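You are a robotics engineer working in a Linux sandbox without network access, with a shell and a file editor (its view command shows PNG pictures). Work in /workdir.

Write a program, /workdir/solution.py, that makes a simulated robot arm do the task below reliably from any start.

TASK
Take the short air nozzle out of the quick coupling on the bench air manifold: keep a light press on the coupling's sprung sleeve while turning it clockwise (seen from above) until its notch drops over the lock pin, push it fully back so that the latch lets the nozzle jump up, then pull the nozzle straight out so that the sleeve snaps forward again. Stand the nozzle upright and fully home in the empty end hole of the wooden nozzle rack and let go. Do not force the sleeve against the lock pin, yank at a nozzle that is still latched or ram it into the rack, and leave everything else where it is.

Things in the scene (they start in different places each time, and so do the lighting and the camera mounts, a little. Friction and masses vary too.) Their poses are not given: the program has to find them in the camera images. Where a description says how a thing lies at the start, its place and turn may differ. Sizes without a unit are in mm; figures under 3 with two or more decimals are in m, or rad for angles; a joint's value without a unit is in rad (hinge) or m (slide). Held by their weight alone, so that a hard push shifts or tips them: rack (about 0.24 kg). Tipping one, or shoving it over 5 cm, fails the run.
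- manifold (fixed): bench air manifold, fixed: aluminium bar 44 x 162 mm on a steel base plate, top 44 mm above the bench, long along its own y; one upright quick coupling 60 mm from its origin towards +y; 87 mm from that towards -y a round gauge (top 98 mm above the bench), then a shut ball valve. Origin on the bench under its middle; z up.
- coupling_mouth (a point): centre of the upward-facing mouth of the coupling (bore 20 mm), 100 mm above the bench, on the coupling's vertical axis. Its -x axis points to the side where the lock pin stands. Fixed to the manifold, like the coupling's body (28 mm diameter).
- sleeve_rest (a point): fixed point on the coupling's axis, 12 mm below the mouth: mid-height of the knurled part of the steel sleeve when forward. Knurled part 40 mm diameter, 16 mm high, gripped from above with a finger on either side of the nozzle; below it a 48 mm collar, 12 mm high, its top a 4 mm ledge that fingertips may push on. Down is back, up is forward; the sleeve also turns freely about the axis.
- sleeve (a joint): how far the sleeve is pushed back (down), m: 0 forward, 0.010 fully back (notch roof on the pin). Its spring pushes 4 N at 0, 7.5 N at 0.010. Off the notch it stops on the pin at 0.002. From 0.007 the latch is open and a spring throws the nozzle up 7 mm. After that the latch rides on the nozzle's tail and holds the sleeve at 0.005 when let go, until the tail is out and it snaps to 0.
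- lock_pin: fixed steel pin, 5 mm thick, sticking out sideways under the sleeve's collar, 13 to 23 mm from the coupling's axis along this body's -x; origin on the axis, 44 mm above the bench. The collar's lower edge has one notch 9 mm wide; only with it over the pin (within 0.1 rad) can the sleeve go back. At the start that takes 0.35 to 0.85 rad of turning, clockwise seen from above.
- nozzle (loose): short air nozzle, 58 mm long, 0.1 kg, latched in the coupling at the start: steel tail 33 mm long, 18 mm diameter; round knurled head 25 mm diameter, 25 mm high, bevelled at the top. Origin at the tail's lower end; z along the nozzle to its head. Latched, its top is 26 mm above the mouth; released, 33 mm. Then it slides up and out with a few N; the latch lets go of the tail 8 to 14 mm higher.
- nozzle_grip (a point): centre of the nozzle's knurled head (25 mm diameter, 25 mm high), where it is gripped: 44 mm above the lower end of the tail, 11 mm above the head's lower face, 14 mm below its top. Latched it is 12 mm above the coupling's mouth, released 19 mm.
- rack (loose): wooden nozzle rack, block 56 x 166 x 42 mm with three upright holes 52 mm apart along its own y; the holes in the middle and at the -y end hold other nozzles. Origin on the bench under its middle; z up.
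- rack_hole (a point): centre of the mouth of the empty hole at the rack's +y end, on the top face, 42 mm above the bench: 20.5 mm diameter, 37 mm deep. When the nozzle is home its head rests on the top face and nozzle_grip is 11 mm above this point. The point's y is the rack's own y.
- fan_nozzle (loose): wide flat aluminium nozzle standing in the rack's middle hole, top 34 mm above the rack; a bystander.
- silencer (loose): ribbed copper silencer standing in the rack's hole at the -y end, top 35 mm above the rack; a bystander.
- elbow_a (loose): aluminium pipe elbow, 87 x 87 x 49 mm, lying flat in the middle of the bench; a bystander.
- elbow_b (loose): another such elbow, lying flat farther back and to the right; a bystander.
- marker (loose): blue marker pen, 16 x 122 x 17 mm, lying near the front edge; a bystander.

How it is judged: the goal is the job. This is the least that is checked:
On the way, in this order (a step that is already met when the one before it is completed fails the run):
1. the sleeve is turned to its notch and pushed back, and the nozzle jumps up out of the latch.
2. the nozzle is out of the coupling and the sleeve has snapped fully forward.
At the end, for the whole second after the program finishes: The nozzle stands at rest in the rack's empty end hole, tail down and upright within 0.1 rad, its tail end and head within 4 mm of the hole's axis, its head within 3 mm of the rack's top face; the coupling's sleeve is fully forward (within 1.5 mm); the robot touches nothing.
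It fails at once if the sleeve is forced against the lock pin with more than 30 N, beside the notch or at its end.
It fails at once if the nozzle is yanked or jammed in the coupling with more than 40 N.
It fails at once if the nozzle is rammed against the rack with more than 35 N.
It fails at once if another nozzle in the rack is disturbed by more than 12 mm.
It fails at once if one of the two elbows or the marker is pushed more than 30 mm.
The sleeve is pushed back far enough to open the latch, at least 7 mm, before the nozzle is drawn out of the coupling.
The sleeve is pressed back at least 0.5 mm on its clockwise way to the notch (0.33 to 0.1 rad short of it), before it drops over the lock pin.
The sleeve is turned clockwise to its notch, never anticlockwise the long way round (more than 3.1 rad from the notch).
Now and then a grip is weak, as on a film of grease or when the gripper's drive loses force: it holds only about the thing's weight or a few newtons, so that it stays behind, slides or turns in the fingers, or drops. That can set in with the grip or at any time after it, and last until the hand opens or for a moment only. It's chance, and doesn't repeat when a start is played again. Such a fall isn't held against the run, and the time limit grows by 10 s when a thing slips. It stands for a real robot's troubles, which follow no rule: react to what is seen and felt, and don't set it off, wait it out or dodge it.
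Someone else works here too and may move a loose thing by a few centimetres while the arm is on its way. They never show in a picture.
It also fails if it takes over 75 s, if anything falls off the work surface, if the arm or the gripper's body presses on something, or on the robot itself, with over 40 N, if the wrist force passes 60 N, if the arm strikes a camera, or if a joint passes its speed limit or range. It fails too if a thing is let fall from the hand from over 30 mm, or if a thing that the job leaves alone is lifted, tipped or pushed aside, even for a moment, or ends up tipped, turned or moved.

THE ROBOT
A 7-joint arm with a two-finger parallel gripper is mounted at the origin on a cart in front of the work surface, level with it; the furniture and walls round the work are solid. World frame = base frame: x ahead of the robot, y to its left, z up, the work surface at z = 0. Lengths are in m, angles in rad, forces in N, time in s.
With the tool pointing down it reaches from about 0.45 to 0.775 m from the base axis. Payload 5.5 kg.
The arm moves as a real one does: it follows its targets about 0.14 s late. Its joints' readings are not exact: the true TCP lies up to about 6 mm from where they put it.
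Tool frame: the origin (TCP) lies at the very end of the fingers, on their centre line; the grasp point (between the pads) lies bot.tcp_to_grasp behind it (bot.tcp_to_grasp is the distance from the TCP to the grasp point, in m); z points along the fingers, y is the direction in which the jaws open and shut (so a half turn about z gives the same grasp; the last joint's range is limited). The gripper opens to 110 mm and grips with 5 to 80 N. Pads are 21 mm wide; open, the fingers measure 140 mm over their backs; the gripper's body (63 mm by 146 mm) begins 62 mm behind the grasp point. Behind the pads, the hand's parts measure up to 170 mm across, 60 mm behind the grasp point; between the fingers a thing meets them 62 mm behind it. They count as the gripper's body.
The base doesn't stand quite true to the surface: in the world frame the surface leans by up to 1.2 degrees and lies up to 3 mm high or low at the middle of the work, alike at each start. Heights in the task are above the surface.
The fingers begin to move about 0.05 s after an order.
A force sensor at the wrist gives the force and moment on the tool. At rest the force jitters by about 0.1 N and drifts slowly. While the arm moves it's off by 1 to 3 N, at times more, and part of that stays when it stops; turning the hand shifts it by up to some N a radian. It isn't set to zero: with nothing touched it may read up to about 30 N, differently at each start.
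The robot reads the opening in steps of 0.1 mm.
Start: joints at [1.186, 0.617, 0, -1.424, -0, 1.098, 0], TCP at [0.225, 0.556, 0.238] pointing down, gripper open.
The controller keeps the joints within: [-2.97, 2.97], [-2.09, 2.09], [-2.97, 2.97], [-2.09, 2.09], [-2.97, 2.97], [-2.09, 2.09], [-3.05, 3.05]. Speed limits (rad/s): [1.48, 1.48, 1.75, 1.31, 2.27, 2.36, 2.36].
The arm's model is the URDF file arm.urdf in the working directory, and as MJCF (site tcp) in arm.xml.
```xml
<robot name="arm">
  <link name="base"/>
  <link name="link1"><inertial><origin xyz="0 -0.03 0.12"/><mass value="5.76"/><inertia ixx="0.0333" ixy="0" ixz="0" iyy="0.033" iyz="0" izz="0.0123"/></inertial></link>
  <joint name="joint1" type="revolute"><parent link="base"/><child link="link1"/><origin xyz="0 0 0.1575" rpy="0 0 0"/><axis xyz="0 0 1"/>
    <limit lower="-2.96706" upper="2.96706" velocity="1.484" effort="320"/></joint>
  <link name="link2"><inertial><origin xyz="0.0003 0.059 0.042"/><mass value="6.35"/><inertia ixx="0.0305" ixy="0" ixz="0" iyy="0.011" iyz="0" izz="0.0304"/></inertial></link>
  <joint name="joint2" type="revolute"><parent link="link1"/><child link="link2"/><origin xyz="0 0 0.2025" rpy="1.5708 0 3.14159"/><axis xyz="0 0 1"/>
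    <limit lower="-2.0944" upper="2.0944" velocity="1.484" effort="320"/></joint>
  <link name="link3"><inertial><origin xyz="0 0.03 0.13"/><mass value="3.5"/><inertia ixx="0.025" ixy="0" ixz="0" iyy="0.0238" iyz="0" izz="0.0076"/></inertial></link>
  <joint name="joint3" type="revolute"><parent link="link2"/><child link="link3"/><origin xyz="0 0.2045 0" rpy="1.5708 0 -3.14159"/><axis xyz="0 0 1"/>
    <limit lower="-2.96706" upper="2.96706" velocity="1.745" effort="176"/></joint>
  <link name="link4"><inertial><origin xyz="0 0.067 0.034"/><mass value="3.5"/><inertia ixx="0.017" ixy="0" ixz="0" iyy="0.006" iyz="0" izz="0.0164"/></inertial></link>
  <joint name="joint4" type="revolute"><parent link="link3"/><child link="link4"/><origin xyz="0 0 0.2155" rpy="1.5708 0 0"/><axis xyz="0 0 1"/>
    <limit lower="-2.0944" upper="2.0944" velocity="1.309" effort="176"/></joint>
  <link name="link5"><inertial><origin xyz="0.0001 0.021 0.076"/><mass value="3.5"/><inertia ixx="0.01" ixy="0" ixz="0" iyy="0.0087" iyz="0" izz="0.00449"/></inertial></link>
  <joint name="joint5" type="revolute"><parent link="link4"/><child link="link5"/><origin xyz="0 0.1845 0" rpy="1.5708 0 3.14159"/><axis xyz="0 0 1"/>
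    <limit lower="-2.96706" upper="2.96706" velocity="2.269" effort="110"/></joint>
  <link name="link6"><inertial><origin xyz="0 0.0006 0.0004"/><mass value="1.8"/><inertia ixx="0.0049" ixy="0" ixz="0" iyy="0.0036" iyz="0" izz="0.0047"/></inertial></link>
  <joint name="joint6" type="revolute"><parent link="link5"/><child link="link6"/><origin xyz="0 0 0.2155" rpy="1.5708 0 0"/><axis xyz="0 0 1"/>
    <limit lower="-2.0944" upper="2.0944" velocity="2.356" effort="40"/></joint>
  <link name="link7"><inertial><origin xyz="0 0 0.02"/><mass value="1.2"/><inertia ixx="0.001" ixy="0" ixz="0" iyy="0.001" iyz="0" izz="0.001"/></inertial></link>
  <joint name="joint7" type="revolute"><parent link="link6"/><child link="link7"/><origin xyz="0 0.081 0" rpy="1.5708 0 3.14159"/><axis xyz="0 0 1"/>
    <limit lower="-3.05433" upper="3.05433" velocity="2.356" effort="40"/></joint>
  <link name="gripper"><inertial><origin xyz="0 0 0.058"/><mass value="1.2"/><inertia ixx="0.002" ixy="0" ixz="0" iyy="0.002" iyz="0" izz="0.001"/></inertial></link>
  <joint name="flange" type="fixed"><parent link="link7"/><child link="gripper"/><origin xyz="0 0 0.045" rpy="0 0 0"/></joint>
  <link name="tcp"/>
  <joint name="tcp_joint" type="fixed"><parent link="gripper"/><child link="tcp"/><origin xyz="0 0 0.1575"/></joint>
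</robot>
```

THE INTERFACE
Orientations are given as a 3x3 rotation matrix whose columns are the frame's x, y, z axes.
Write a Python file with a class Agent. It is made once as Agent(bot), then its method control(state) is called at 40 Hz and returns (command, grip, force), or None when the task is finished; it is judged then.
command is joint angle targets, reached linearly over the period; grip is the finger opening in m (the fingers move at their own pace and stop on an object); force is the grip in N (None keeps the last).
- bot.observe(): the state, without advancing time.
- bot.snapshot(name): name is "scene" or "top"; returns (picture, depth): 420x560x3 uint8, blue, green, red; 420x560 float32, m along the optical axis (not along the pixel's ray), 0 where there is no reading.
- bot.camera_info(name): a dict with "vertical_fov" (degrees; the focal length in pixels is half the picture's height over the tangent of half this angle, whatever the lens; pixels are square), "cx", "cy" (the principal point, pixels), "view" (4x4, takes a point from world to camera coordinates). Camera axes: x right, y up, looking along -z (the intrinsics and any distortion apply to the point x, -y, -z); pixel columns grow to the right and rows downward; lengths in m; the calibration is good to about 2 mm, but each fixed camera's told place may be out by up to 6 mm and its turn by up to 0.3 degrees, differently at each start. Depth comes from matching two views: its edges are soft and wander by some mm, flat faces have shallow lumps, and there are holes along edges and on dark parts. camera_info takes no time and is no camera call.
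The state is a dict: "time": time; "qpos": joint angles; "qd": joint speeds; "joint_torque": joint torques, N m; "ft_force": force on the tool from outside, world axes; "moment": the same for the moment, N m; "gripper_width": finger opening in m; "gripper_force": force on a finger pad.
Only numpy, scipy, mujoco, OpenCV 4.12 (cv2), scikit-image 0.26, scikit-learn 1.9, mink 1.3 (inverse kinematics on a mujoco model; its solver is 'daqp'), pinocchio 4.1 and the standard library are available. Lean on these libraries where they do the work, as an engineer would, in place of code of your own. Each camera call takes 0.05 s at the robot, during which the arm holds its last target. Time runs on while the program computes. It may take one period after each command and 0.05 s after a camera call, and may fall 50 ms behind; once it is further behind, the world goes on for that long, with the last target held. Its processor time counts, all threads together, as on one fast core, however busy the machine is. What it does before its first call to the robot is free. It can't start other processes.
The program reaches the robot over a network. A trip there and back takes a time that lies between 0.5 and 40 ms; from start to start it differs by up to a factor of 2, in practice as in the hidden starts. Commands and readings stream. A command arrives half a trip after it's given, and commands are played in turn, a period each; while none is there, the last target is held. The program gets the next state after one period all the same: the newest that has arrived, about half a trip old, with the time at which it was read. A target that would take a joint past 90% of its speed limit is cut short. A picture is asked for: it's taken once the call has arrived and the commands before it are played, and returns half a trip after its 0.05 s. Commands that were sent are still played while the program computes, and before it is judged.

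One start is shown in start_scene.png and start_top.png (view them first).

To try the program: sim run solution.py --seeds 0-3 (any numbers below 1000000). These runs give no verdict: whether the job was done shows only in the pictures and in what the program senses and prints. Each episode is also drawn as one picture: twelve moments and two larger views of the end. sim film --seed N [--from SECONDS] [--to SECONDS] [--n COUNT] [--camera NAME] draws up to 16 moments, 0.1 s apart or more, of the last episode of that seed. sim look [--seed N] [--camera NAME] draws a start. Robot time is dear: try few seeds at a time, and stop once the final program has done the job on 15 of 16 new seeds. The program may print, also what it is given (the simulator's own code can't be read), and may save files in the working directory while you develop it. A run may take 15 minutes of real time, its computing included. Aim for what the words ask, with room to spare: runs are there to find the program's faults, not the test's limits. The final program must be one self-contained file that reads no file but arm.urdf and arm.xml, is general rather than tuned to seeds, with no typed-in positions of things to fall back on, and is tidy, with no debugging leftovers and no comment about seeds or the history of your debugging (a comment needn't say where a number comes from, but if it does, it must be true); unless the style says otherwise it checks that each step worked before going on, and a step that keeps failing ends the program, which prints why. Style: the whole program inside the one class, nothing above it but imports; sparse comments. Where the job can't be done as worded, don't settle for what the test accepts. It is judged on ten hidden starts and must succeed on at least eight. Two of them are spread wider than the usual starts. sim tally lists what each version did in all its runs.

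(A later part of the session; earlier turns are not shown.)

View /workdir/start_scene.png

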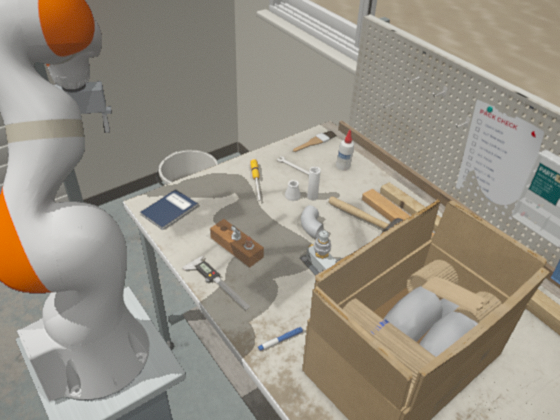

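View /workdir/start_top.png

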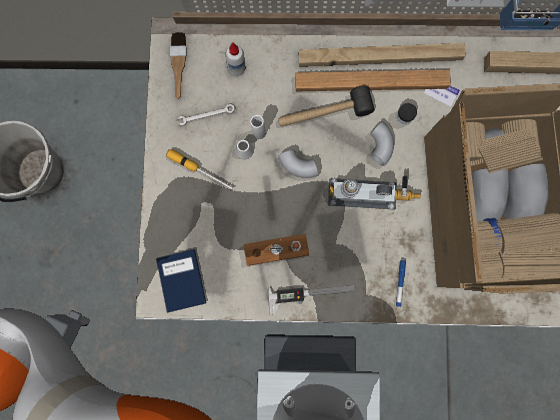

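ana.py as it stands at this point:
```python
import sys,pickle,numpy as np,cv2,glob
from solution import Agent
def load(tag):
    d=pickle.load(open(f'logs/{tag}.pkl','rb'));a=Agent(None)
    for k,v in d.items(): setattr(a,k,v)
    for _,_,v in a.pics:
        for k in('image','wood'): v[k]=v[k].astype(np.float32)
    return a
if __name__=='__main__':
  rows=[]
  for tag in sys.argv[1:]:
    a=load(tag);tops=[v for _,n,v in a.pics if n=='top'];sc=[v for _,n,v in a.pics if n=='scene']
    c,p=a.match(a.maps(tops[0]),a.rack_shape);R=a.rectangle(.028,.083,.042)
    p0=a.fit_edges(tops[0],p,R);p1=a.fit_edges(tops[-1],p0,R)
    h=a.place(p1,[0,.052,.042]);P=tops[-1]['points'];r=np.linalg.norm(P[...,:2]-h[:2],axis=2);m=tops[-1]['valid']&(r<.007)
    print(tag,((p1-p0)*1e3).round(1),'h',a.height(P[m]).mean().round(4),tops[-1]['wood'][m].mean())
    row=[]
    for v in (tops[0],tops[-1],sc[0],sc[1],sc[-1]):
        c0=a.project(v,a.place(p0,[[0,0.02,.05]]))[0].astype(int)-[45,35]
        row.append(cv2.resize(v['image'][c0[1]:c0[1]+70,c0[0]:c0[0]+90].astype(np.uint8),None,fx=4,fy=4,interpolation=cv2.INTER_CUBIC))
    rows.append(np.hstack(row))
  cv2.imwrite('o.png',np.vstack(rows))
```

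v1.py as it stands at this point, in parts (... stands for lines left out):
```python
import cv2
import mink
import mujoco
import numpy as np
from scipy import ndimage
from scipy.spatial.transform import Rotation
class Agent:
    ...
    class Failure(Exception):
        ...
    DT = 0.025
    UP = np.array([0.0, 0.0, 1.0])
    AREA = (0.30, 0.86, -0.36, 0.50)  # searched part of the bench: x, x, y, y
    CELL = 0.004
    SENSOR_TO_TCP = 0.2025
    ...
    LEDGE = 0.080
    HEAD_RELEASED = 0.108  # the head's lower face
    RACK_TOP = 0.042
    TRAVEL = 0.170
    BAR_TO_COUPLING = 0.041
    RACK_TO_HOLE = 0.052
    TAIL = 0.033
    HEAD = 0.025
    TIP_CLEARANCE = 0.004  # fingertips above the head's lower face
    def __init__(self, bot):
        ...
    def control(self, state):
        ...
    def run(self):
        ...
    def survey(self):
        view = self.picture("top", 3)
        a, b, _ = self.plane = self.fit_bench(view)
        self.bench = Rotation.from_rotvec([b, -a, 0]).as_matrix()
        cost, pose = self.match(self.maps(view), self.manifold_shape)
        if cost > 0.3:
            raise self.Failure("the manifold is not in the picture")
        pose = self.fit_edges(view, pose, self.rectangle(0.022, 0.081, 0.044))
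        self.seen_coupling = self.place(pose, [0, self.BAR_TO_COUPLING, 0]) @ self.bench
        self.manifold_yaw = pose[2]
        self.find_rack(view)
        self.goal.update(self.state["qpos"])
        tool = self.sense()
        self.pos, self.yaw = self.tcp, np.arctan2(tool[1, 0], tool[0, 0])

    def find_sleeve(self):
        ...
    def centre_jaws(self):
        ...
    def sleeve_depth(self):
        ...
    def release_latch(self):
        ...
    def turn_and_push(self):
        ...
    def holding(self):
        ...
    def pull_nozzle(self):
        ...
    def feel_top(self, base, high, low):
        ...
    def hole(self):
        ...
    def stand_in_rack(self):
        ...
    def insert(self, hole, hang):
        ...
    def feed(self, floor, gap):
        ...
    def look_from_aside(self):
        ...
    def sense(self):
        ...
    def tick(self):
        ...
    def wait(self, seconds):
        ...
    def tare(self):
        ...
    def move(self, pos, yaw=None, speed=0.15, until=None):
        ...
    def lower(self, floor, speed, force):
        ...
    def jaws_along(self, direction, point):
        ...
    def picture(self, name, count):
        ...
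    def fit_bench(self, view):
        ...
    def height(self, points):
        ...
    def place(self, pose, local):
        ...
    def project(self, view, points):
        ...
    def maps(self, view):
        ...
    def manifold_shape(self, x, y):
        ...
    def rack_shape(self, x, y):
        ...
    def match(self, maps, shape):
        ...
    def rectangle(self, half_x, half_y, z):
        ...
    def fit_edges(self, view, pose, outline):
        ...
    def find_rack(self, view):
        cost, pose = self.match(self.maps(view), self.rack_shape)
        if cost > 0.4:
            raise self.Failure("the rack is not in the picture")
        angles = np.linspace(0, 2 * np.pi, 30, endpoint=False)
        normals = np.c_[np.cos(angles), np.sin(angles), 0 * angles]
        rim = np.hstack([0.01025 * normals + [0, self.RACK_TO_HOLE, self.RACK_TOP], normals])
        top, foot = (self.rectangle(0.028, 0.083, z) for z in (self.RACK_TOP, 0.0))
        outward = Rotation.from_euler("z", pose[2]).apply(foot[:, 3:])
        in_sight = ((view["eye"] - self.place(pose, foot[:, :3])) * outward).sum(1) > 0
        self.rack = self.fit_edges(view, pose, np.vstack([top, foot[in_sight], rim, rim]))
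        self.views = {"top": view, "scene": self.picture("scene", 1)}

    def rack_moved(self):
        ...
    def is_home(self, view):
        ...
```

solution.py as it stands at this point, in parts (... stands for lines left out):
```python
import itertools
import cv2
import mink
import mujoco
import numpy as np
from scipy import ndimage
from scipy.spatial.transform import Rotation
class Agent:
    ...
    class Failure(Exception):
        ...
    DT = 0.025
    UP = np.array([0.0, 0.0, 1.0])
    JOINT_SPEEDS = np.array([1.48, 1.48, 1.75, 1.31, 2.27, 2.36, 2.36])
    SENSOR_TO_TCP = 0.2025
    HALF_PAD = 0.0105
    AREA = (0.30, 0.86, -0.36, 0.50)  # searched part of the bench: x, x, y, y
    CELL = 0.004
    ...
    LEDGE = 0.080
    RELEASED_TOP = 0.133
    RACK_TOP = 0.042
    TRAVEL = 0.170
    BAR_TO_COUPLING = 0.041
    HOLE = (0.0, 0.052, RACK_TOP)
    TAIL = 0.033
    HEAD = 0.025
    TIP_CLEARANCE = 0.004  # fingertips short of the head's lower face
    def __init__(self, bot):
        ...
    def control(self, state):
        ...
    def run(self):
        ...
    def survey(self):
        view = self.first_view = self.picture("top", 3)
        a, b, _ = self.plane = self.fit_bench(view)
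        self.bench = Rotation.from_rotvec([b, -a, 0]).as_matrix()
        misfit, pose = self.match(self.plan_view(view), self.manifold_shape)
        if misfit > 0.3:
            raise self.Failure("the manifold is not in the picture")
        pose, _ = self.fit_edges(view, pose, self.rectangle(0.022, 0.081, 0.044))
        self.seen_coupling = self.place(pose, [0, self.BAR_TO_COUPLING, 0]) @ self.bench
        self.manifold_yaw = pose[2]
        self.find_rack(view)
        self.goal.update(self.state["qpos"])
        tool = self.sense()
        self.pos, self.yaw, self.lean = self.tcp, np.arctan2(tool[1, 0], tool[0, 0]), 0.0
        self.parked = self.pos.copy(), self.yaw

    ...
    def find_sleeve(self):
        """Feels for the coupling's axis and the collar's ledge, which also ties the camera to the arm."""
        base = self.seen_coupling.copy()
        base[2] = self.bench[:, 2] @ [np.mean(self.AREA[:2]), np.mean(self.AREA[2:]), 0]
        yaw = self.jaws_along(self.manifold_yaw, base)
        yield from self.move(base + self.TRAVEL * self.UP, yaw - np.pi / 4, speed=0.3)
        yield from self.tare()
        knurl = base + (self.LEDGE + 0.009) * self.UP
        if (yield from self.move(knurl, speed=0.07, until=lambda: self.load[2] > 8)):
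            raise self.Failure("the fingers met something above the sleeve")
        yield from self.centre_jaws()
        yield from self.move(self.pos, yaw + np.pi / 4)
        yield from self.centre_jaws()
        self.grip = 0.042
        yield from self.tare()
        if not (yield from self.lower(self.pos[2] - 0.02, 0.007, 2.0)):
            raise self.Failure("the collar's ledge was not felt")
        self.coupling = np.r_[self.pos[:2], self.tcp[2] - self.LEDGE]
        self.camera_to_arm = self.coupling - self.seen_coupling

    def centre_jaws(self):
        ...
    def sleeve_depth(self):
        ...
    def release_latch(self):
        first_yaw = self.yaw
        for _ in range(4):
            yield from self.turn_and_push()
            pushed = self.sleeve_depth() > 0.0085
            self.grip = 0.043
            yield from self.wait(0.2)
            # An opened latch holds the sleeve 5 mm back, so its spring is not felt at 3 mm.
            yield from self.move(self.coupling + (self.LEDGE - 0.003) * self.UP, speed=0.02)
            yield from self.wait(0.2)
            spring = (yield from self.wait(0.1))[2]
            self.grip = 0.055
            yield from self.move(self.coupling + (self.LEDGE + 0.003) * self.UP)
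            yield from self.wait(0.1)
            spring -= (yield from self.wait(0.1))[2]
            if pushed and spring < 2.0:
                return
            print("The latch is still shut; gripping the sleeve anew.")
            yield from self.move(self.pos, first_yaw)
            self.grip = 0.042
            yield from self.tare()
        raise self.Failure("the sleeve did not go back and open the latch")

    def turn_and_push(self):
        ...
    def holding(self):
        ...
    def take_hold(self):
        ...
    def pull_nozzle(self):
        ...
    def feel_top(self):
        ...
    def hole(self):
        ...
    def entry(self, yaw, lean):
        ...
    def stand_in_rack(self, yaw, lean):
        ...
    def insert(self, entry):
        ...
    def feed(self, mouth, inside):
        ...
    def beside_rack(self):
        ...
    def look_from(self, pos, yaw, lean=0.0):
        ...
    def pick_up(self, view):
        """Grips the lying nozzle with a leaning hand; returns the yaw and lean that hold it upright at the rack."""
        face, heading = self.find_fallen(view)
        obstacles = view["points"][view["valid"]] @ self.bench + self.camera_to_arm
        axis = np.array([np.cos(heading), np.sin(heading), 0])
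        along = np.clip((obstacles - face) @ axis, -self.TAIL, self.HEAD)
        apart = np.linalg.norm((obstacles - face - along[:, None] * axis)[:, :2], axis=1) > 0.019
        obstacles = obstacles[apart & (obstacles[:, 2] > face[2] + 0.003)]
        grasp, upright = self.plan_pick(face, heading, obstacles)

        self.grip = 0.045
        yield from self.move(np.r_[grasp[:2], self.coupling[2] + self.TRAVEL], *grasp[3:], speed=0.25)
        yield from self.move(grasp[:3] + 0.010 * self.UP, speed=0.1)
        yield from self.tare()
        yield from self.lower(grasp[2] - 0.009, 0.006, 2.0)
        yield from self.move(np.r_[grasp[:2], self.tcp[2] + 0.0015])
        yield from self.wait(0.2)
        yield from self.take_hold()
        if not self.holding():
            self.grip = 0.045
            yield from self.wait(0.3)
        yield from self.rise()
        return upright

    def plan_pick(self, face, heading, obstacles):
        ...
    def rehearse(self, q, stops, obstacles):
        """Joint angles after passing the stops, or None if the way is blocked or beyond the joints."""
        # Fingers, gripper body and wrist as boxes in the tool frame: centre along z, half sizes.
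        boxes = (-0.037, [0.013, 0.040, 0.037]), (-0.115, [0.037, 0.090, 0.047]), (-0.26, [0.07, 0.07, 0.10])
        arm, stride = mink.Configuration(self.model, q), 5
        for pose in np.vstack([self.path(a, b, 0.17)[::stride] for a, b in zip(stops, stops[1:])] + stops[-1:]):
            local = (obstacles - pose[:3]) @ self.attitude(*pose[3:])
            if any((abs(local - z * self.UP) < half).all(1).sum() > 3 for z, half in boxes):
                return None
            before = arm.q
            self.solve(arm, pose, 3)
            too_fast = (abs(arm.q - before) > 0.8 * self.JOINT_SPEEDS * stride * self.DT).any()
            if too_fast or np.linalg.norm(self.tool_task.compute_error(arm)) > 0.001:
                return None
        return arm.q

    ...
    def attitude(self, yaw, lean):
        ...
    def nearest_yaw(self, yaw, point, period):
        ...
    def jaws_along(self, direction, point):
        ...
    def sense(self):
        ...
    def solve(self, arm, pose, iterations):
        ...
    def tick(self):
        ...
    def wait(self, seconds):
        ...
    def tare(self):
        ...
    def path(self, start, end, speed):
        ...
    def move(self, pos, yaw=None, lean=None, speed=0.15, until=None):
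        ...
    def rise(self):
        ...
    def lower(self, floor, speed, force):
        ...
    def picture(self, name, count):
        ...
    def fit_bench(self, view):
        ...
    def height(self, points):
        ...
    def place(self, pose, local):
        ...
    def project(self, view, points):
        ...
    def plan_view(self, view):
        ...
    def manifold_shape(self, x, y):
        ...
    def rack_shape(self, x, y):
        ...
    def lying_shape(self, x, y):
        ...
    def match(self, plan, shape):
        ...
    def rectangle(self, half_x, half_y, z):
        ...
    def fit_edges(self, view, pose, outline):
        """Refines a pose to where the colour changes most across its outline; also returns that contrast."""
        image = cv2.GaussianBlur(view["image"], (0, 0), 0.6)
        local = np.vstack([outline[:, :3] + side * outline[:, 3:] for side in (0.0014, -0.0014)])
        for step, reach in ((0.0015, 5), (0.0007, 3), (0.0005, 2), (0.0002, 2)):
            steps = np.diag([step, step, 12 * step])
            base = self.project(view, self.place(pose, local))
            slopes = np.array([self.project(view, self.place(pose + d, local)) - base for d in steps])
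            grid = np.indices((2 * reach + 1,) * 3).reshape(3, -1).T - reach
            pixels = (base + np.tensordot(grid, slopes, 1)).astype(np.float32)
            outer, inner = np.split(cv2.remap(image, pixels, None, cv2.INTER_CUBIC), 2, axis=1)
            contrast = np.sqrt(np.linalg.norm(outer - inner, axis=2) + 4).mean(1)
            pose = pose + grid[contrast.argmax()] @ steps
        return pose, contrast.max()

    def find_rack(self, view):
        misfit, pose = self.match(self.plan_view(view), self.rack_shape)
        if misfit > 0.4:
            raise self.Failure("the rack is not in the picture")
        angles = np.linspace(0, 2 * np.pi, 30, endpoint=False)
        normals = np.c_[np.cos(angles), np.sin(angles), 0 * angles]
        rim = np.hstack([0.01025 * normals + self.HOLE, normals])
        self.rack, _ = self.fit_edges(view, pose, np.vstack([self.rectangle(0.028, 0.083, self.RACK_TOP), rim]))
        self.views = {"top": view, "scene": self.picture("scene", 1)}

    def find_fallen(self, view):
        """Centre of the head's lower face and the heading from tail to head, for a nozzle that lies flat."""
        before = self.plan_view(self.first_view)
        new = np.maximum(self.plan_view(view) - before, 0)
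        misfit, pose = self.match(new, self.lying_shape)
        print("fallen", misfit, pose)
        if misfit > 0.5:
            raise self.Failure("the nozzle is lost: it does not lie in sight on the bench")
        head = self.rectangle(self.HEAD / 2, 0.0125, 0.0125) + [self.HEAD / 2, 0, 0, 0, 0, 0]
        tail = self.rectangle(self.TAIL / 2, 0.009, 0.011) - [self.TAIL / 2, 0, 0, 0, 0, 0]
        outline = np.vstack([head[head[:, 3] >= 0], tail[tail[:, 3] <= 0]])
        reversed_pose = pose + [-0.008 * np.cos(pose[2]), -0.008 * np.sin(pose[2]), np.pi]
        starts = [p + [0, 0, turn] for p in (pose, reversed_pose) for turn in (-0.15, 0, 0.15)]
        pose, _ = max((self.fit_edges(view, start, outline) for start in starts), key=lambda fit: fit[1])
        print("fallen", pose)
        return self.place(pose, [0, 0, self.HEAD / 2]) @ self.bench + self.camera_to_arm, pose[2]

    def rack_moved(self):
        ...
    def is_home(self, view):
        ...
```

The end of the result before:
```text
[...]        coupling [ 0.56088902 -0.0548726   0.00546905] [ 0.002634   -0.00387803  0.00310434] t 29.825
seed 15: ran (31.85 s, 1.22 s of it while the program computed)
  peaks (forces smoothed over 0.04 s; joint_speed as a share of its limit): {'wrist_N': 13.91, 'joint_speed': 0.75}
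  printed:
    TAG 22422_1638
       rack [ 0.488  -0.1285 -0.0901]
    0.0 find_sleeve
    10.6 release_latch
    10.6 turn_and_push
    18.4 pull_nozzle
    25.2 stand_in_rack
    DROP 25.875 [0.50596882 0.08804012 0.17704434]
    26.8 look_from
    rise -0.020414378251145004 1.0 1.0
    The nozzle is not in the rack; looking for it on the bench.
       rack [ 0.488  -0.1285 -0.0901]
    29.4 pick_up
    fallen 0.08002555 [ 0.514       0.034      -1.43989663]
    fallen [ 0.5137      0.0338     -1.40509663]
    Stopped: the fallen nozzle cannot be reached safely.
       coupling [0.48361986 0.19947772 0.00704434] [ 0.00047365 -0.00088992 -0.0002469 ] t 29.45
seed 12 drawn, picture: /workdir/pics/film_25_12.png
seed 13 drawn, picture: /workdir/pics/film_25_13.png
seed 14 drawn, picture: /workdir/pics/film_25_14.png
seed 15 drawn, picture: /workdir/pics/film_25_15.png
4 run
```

```bash
cd /workdir; cat > t.py <<'E'
from ana import *
import time
np.set_printoptions(suppress=True,linewidth=200,precision=3)
rows=[]
for tag in sys.argv[1:]:
    a=load(tag);tops=[v for _,n,v in a.pics if n=='top'];a.first_view=tops[0];L=np.load(f'logs/{tag}.npy')
    v=[v for v in tops[1:] if a.height(v['points'][v['valid']&(v['points'][...,1]>-.2)]).max()<.25][0]
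    face,h=a.find_fallen(v);w=(face-a.camera_to_arm)@a.bench.T;ax=np.array([np.cos(h),np.sin(h),0]);n=np.cross([0,0,1],ax)
    px=a.project(v,np.array([w+ax*x+n*y for x,y in((0,.0125),(.025,.0125),(.025,-.0125),(0,-.0125),(0,-.009),(-.033,-.009),(-.033,.009),(0,.009))]))
    c0=px.mean(0).astype(int)-30
    crop=lambda im:cv2.resize(im[c0[1]:c0[1]+60,c0[0]:c0[0]+60].astype(np.uint8),None,fx=7,fy=7,interpolation=cv2.INTER_CUBIC)
    o=crop(v['image']);o2=o.copy();cv2.polylines(o2,[((px-c0+.5)*7).astype(np.int32)],True,(0,255,0))
    dz=(v['points'][...,2]-tops[0]['points'][...,2])*v['valid']*tops[0]['valid']
    rows.append(np.hstack([o,o2,crop(np.clip(128+(v['image']-tops[0]['image'])*1.5,0,255)),crop(cv2.applyColorMap(np.clip(dz*7000+40,0,255).astype(np.uint8),cv2.COLORMAP_TURBO))]))
    a.goal.update(L[0,18:25]);a.pos=L[0,2:5];a.yaw=L[0,5];a.lean=0.
    a.parked=0
    reh=a.rehearse
    def r(q,stops,ob):
        o=reh(q,stops,ob);o2=reh(q,stops,ob[:0]) if o is None else o
        print('  ',len(stops),stops[-1][3:],'ok' if o is not None else 'blocked' if o2 is not None else 'ik');return o
    a.rehearse=r
    try: next(a.pick_up(v))
    except Agent.Failure as e: print(e)
cv2.imwrite('o.png',np.vstack(rows))
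E
python t.py 22422_1635 22422_1637 22422_1640 22422_1638
```

View /workdir/o.png

```text
Traceback (most recent call last):
  File "/workdir/t.py", line 7, in <module>
    v=[v for v in tops[1:] if a.height(v['points'][v['valid']&(v['points'][...,1]>-.2)]).max()<.25][0]
      ~~~~~~~~~~~~~~~~~~~~~~~~~~~~~~~~~~~~~~~~~~~~~~~~~~~~~~~~~~~~~~~~~~~~~~~~~~~~~~~~~~~~~~~~~~~~~^^^
IndexError: list index out of range
```

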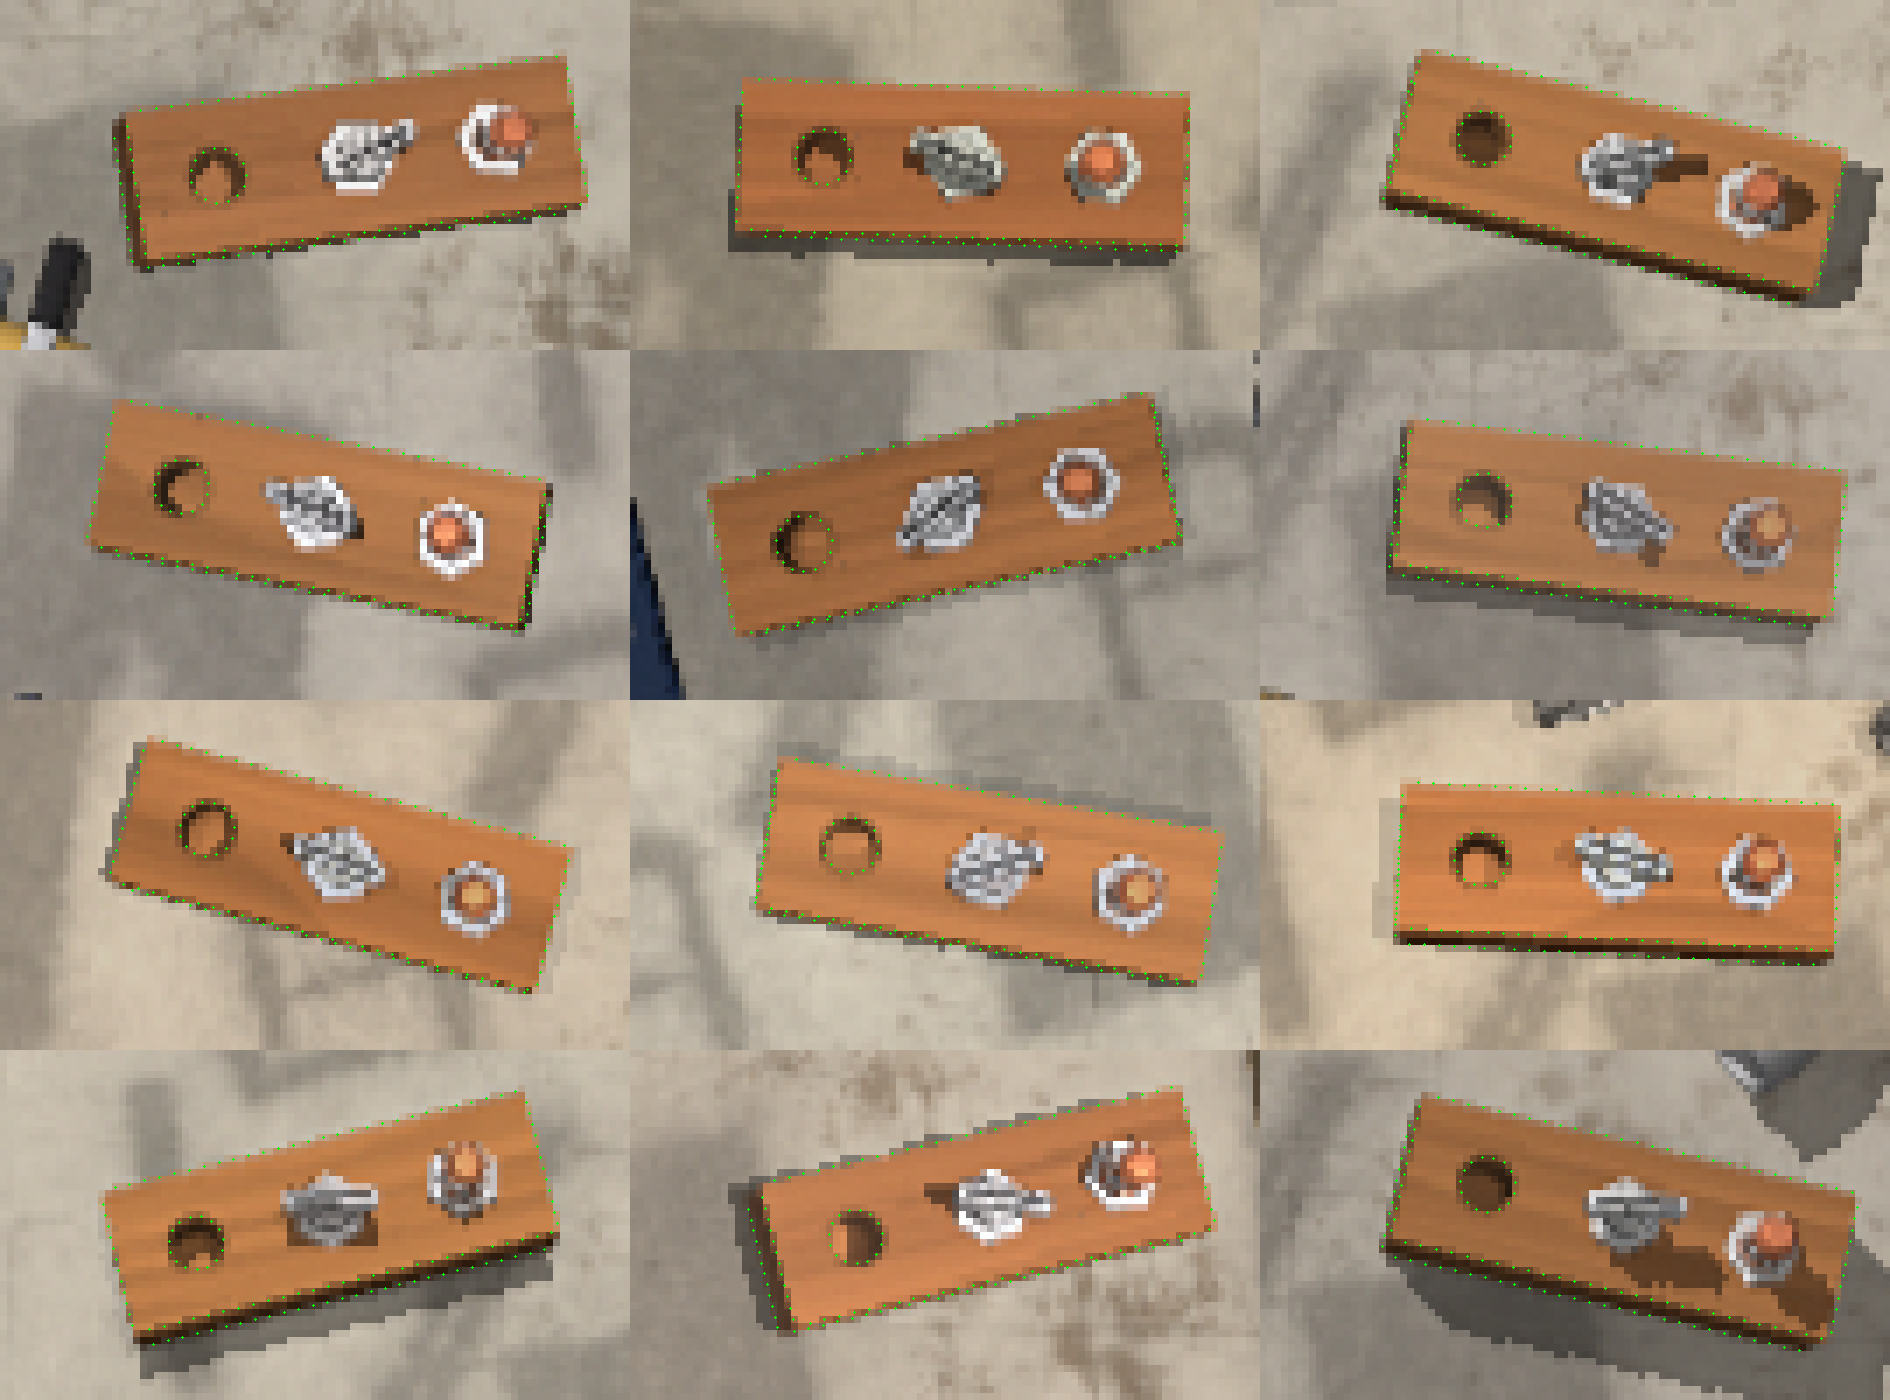

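```bash
cd /workdir; python - <<'E'
from ana import *
a=load('22422_1635');v=a.pics[0][2];P=v['points'][v['valid']]
for lo in (.15,.2,.25): Q=P[P[:,2]>lo];print(len(Q),Q.min(0),Q.max(0))
print(P[(P[:,2]>.2)&(P[:,1]>-.2)][:20],[(t,n) for t,n,_ in a.pics])
E
sed -i "s/^    v=\[v for v in tops.*/    v=tops[1]/" t.py; python t.py 22422_1635 22422_1637 22422_1640 22422_1638
```

View /workdir/o.png

```text
6412 [ 0.3000011  -0.35996214  0.15001203] [0.85779214 0.49988854 0.55985147]
4923 [ 0.3000011  -0.35996214  0.20002057] [0.83606267 0.49988854 0.55985147]
3462 [ 0.3000011  -0.35995632  0.25000477] [0.82379735 0.49988854 0.55985147]
[[0.3047545  0.4994205  0.5315549 ]
 [0.30364105 0.49943602 0.52027535]
 [0.30460677 0.4992179  0.5462864 ]
 [0.3043413  0.49882716 0.54355633]
 [0.3042157  0.4978593  0.5420863 ]
 [0.30399835 0.49725762 0.53978676]
 [0.30404    0.49560463 0.53982395]
 [0.30377206 0.4951943  0.5370648 ]
 [0.3036875  0.49404135 0.5359605 ]
 [0.3034194  0.4936156  0.5331965 ]
 [0.3032172  0.4929191  0.53102607]
 [0.30309808 0.49188682 0.5296053 ]
 [0.30260164 0.49233523 0.5247693 ]
 [0.30191267 0.49352232 0.5181867 ]
 [0.30137104 0.49411148 0.5129334 ]
 [0.300417   0.49628764 0.5039398 ]
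 [0.3035348  0.49988854 0.55164826]
 [0.30364466 0.49798068 0.5522943 ]
 [0.3033943  0.4975236  0.54974633]
 [0.30315697 0.4970057  0.54731196]] [(0.0, 'top'), (0.0, 'scene'), (26.125, 'top'), (26.125, 'scene')]
fallen 0.15456027 [0.526 0.13  1.833]
fallen [0.532 0.119 5.044]
fallen 0.15456027 [0.526 0.13  1.833]
fallen [0.532 0.119 5.044]
   4 [-1.239  0.611] blocked
   4 [-4.381 -0.611] blocked
   4 [-1.239  0.785] blocked
   4 [-4.381 -0.785] blocked
   4 [-1.239  0.436] blocked
   4 [-4.381 -0.436] blocked
   4 [-1.239  0.96 ] blocked
   4 [-4.381 -0.96 ] blocked
   4 [-1.239  0.262] blocked
   4 [-4.381 -0.262] blocked
the fallen nozzle cannot be reached safely
fallen 0.16121566 [0.558 0.206 1.44 ]
fallen [0.556 0.196 4.555]
fallen 0.16121566 [0.558 0.206 1.44 ]
fallen [0.556 0.196 4.555]
   4 [-1.728  0.611] blocked
   4 [-4.87  -0.611] blocked
   4 [-1.728  0.785] blocked
   4 [-4.87  -0.785] blocked
   4 [-1.728  0.436] blocked
   4 [-4.87  -0.436] blocked
   4 [-1.728  0.96 ] blocked
   4 [-4.87 -0.96] blocked
   4 [-1.728  0.262] blocked
   4 [-4.87  -0.262] blocked
the fallen nozzle cannot be reached safely
fallen 0.14221513 [0.514 0.11  0.654]
fallen [0.515 0.11  0.831]
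fallen 0.14221513 [0.514 0.11  0.654]
fallen [0.515 0.11  0.831]
   4 [-5.452  0.611] ik
   4 [-2.311 -0.611] blocked
   4 [-5.452  0.785] ik
   4 [-2.311 -0.785] blocked
   4 [-5.452  0.436] ik
   4 [-2.311 -0.436] blocked
   4 [-5.452  0.96 ] blocked
   4 [-2.311 -0.96 ] blocked
   4 [-5.452  0.262] blocked
   4 [-2.311 -0.262] blocked
the fallen nozzle cannot be reached safely
fallen 0.08002555 [ 0.514  0.034 -1.44 ]
fallen [ 0.514  0.034 -1.405]
fallen 0.08002555 [ 0.514  0.034 -1.44 ]
fallen [ 0.514  0.034 -1.405]
   4 [-1.405  0.611] blocked
   4 [-4.547 -0.611] blocked
   4 [-1.405  0.785] blocked
   4 [-4.547 -0.785] blocked
   4 [-1.405  0.436] blocked
   4 [-4.547 -0.436] blocked
   4 [-1.405  0.96 ] blocked
   4 [-4.547 -0.96 ] blocked
   4 [-1.405  0.262] blocked
   4 [-4.547 -0.262] blocked
the fallen nozzle cannot be reached safely
```

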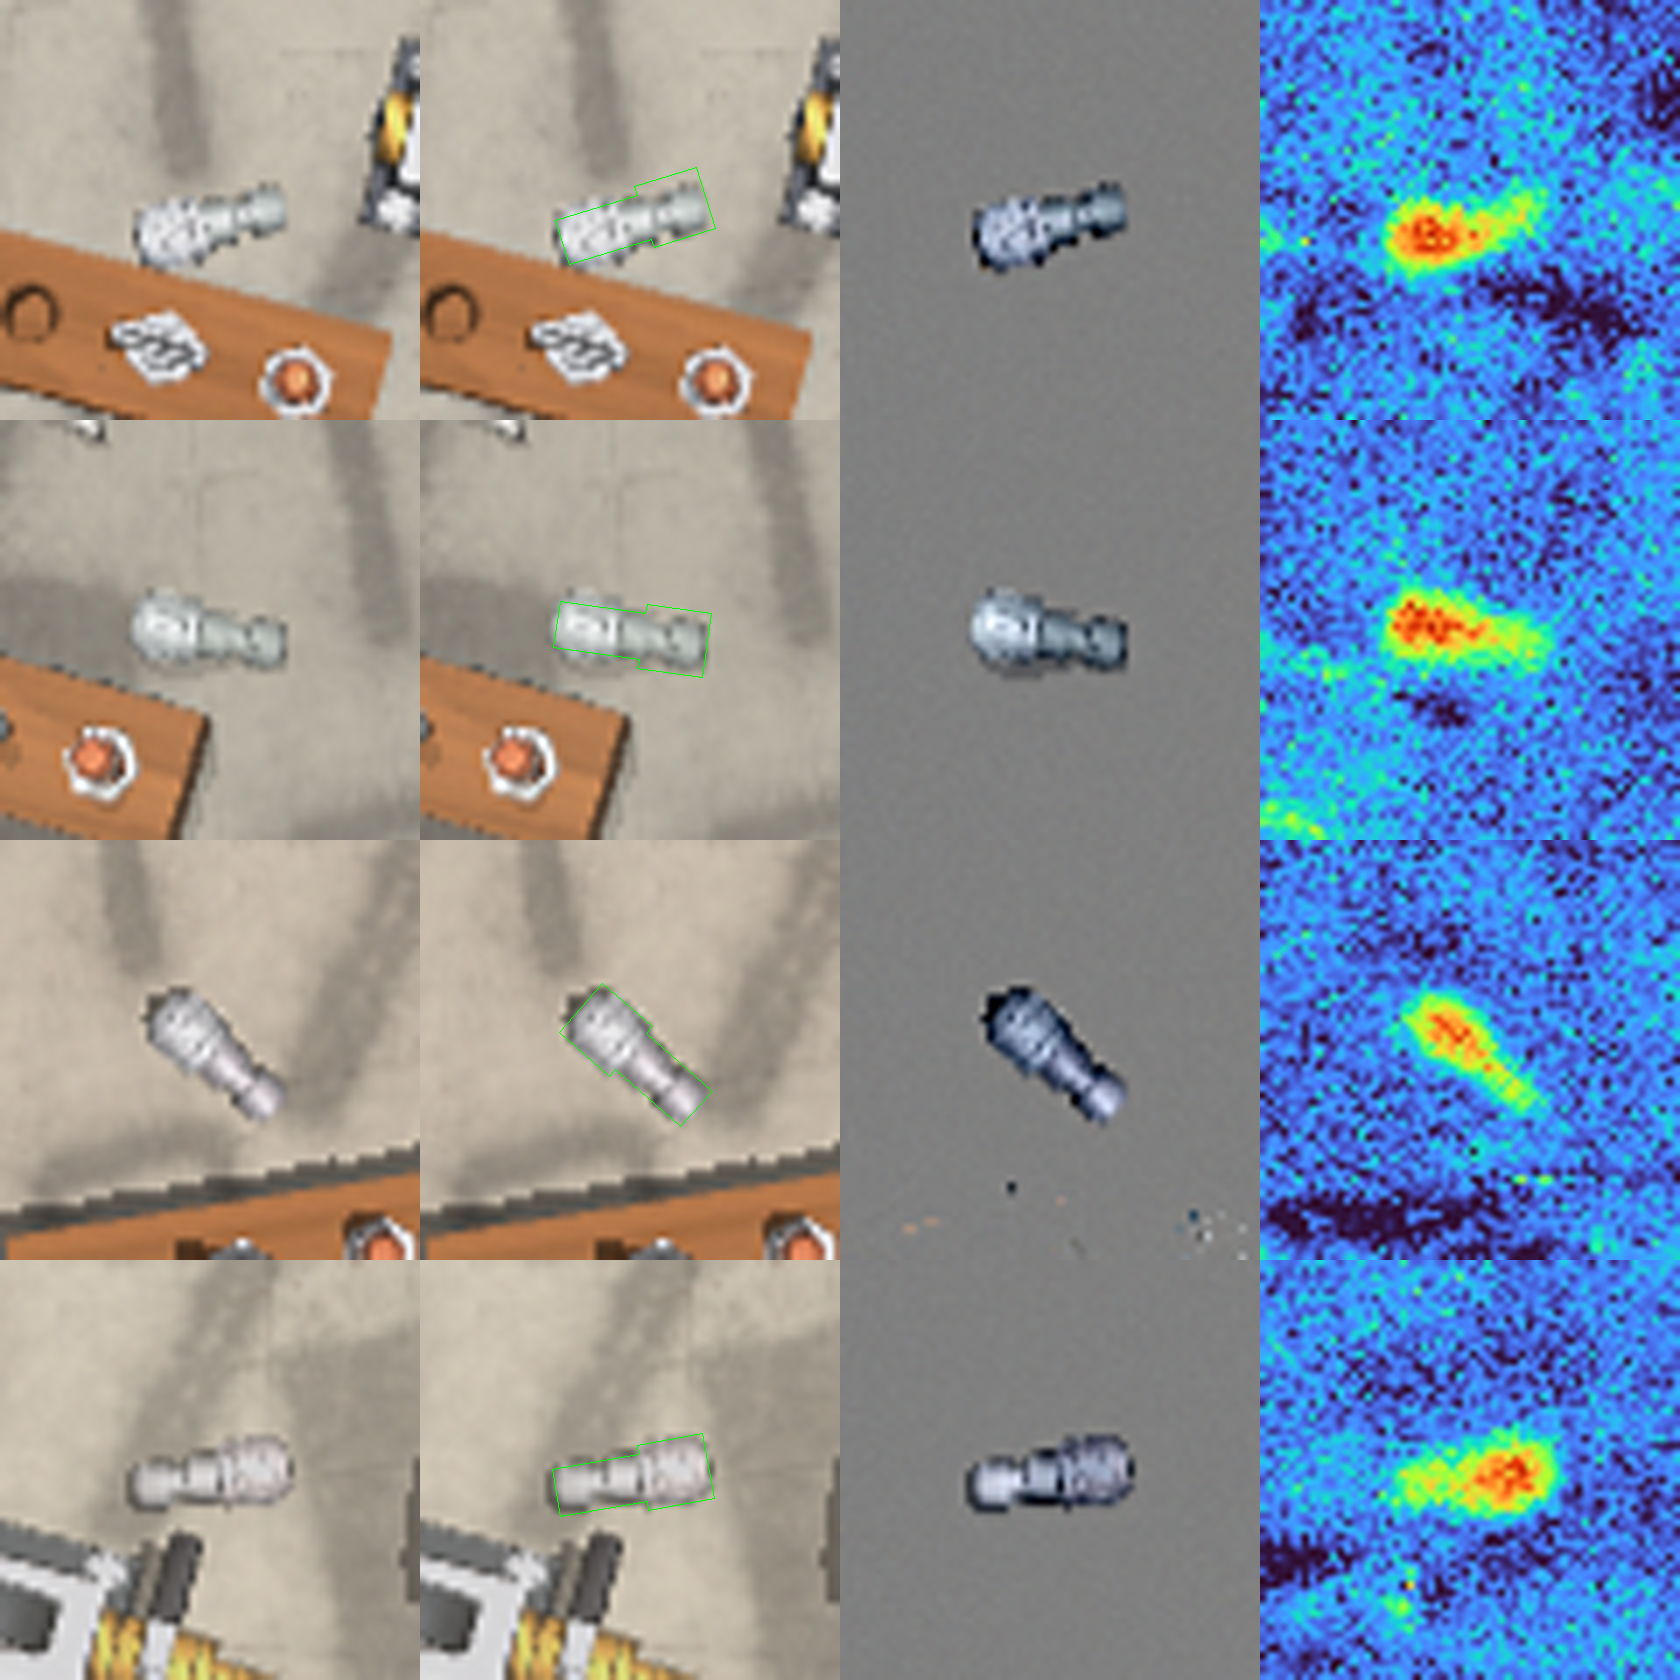

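```bash
cd /workdir; python - <<'E'
s=open('solution.py').read()
a=s.index("        reversed_pose =");b=s.index('        print("fallen", pose)')
s=s[:a]+'''        changed = np.minimum(abs(view["image"] - self.first_view["image"]), 20)
        pose = self.fit_edges(dict(view, image=changed), pose, outline)
'''+s[b:]
s=s.replace("pose, _ = self.fit_edges","pose = self.fit_edges").replace("self.rack, _ = self","self.rack = self").replace("return pose, contrast.max()","return pose").replace("; also returns that contrast.",".")
s=s.replace('''        obstacles = obstacles[apart & (obstacles[:, 2] > face[2] + 0.003)]
        grasp, upright = self.plan_pick(face, heading, obstacles)''','''        own_arm = np.linalg.norm(obstacles[:, :2] - self.pos[:2], axis=1) < 0.15
        grasp, upright = self.plan_pick(face, heading, obstacles[apart & ~own_arm & (obstacles[:, 2] > face[2] + 0.003)])''')
s=s.replace("[0.013, 0.040, 0.037]","[0.012, 0.036, 0.037]").replace("self.grip = 0.045","self.grip = 0.042")
open('solution.py','w').write(s)
s=open('t.py').read().replace("a.parked=0","a.parked=0;import time;T=time.process_time()").replace("    except Agent.Failure as e: print(e)","    except Agent.Failure as e: print(e)\n    print('cpu',time.process_time()-T)")
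open('t.py','w').write(s)
E
python t.py 22422_1635 22422_1637 22422_1640 22422_1638
```

View /workdir/o.png

```text
fallen 0.15456027 [0.526 0.13  1.833]
fallen [0.526 0.128 1.781]
fallen 0.15456027 [0.526 0.13  1.833]
fallen [0.526 0.128 1.781]
   4 [-4.502  0.611] blocked
   4 [-1.361 -0.611] blocked
   4 [-4.502  0.785] blocked
   4 [-1.361 -0.785] blocked
   4 [-4.502  0.436] blocked
   4 [-1.361 -0.436] blocked
   4 [-4.502  0.96 ] blocked
   4 [-1.361 -0.96 ] blocked
   4 [-4.502  0.262] blocked
   4 [-1.361 -0.262] blocked
the fallen nozzle cannot be reached safely
cpu 1.335744443
fallen 0.16121566 [0.558 0.206 1.44 ]
fallen [0.553 0.204 1.5  ]
fallen 0.16121566 [0.558 0.206 1.44 ]
fallen [0.553 0.204 1.5  ]
   4 [-4.783  0.611] ik
   4 [-1.642 -0.611] blocked
   4 [-4.783  0.785] blocked
   4 [-1.642 -0.785] blocked
   4 [-4.783  0.436] blocked
   4 [-1.642 -0.436] blocked
   4 [-4.783  0.96 ] blocked
   4 [-1.642 -0.96 ] blocked
   4 [-4.783  0.262] blocked
   4 [-1.642 -0.262] blocked
the fallen nozzle cannot be reached safely
cpu 1.3260689869999998
fallen 0.14221513 [0.514 0.11  0.654]
fallen [0.514 0.11  0.786]
fallen 0.14221513 [0.514 0.11  0.654]
fallen [0.514 0.11  0.786]
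   4 [-5.497  0.611] ik
   4 [-2.355 -0.611] ok
   3 [-4.579  0.96 ] ik
   3 [-3.794  0.96 ] ik
   3 [-5.364  0.96 ] ik
   3 [-3.008  0.96 ] ik
   3 [0.133 0.96 ] blocked
   4 [-5.497  0.785] ik
   4 [-2.355 -0.785] ok
   3 [-4.579  0.785] ok
cpu 1.2550961050000007
fallen 0.08002555 [ 0.514  0.034 -1.44 ]
fallen [ 0.515  0.032 -1.476]
fallen 0.08002555 [ 0.514  0.034 -1.44 ]
fallen [ 0.515  0.032 -1.476]
   4 [-1.476  0.611] ok
   3 [-1.661 -0.96 ] ok
cpu 0.8592544689999997
```

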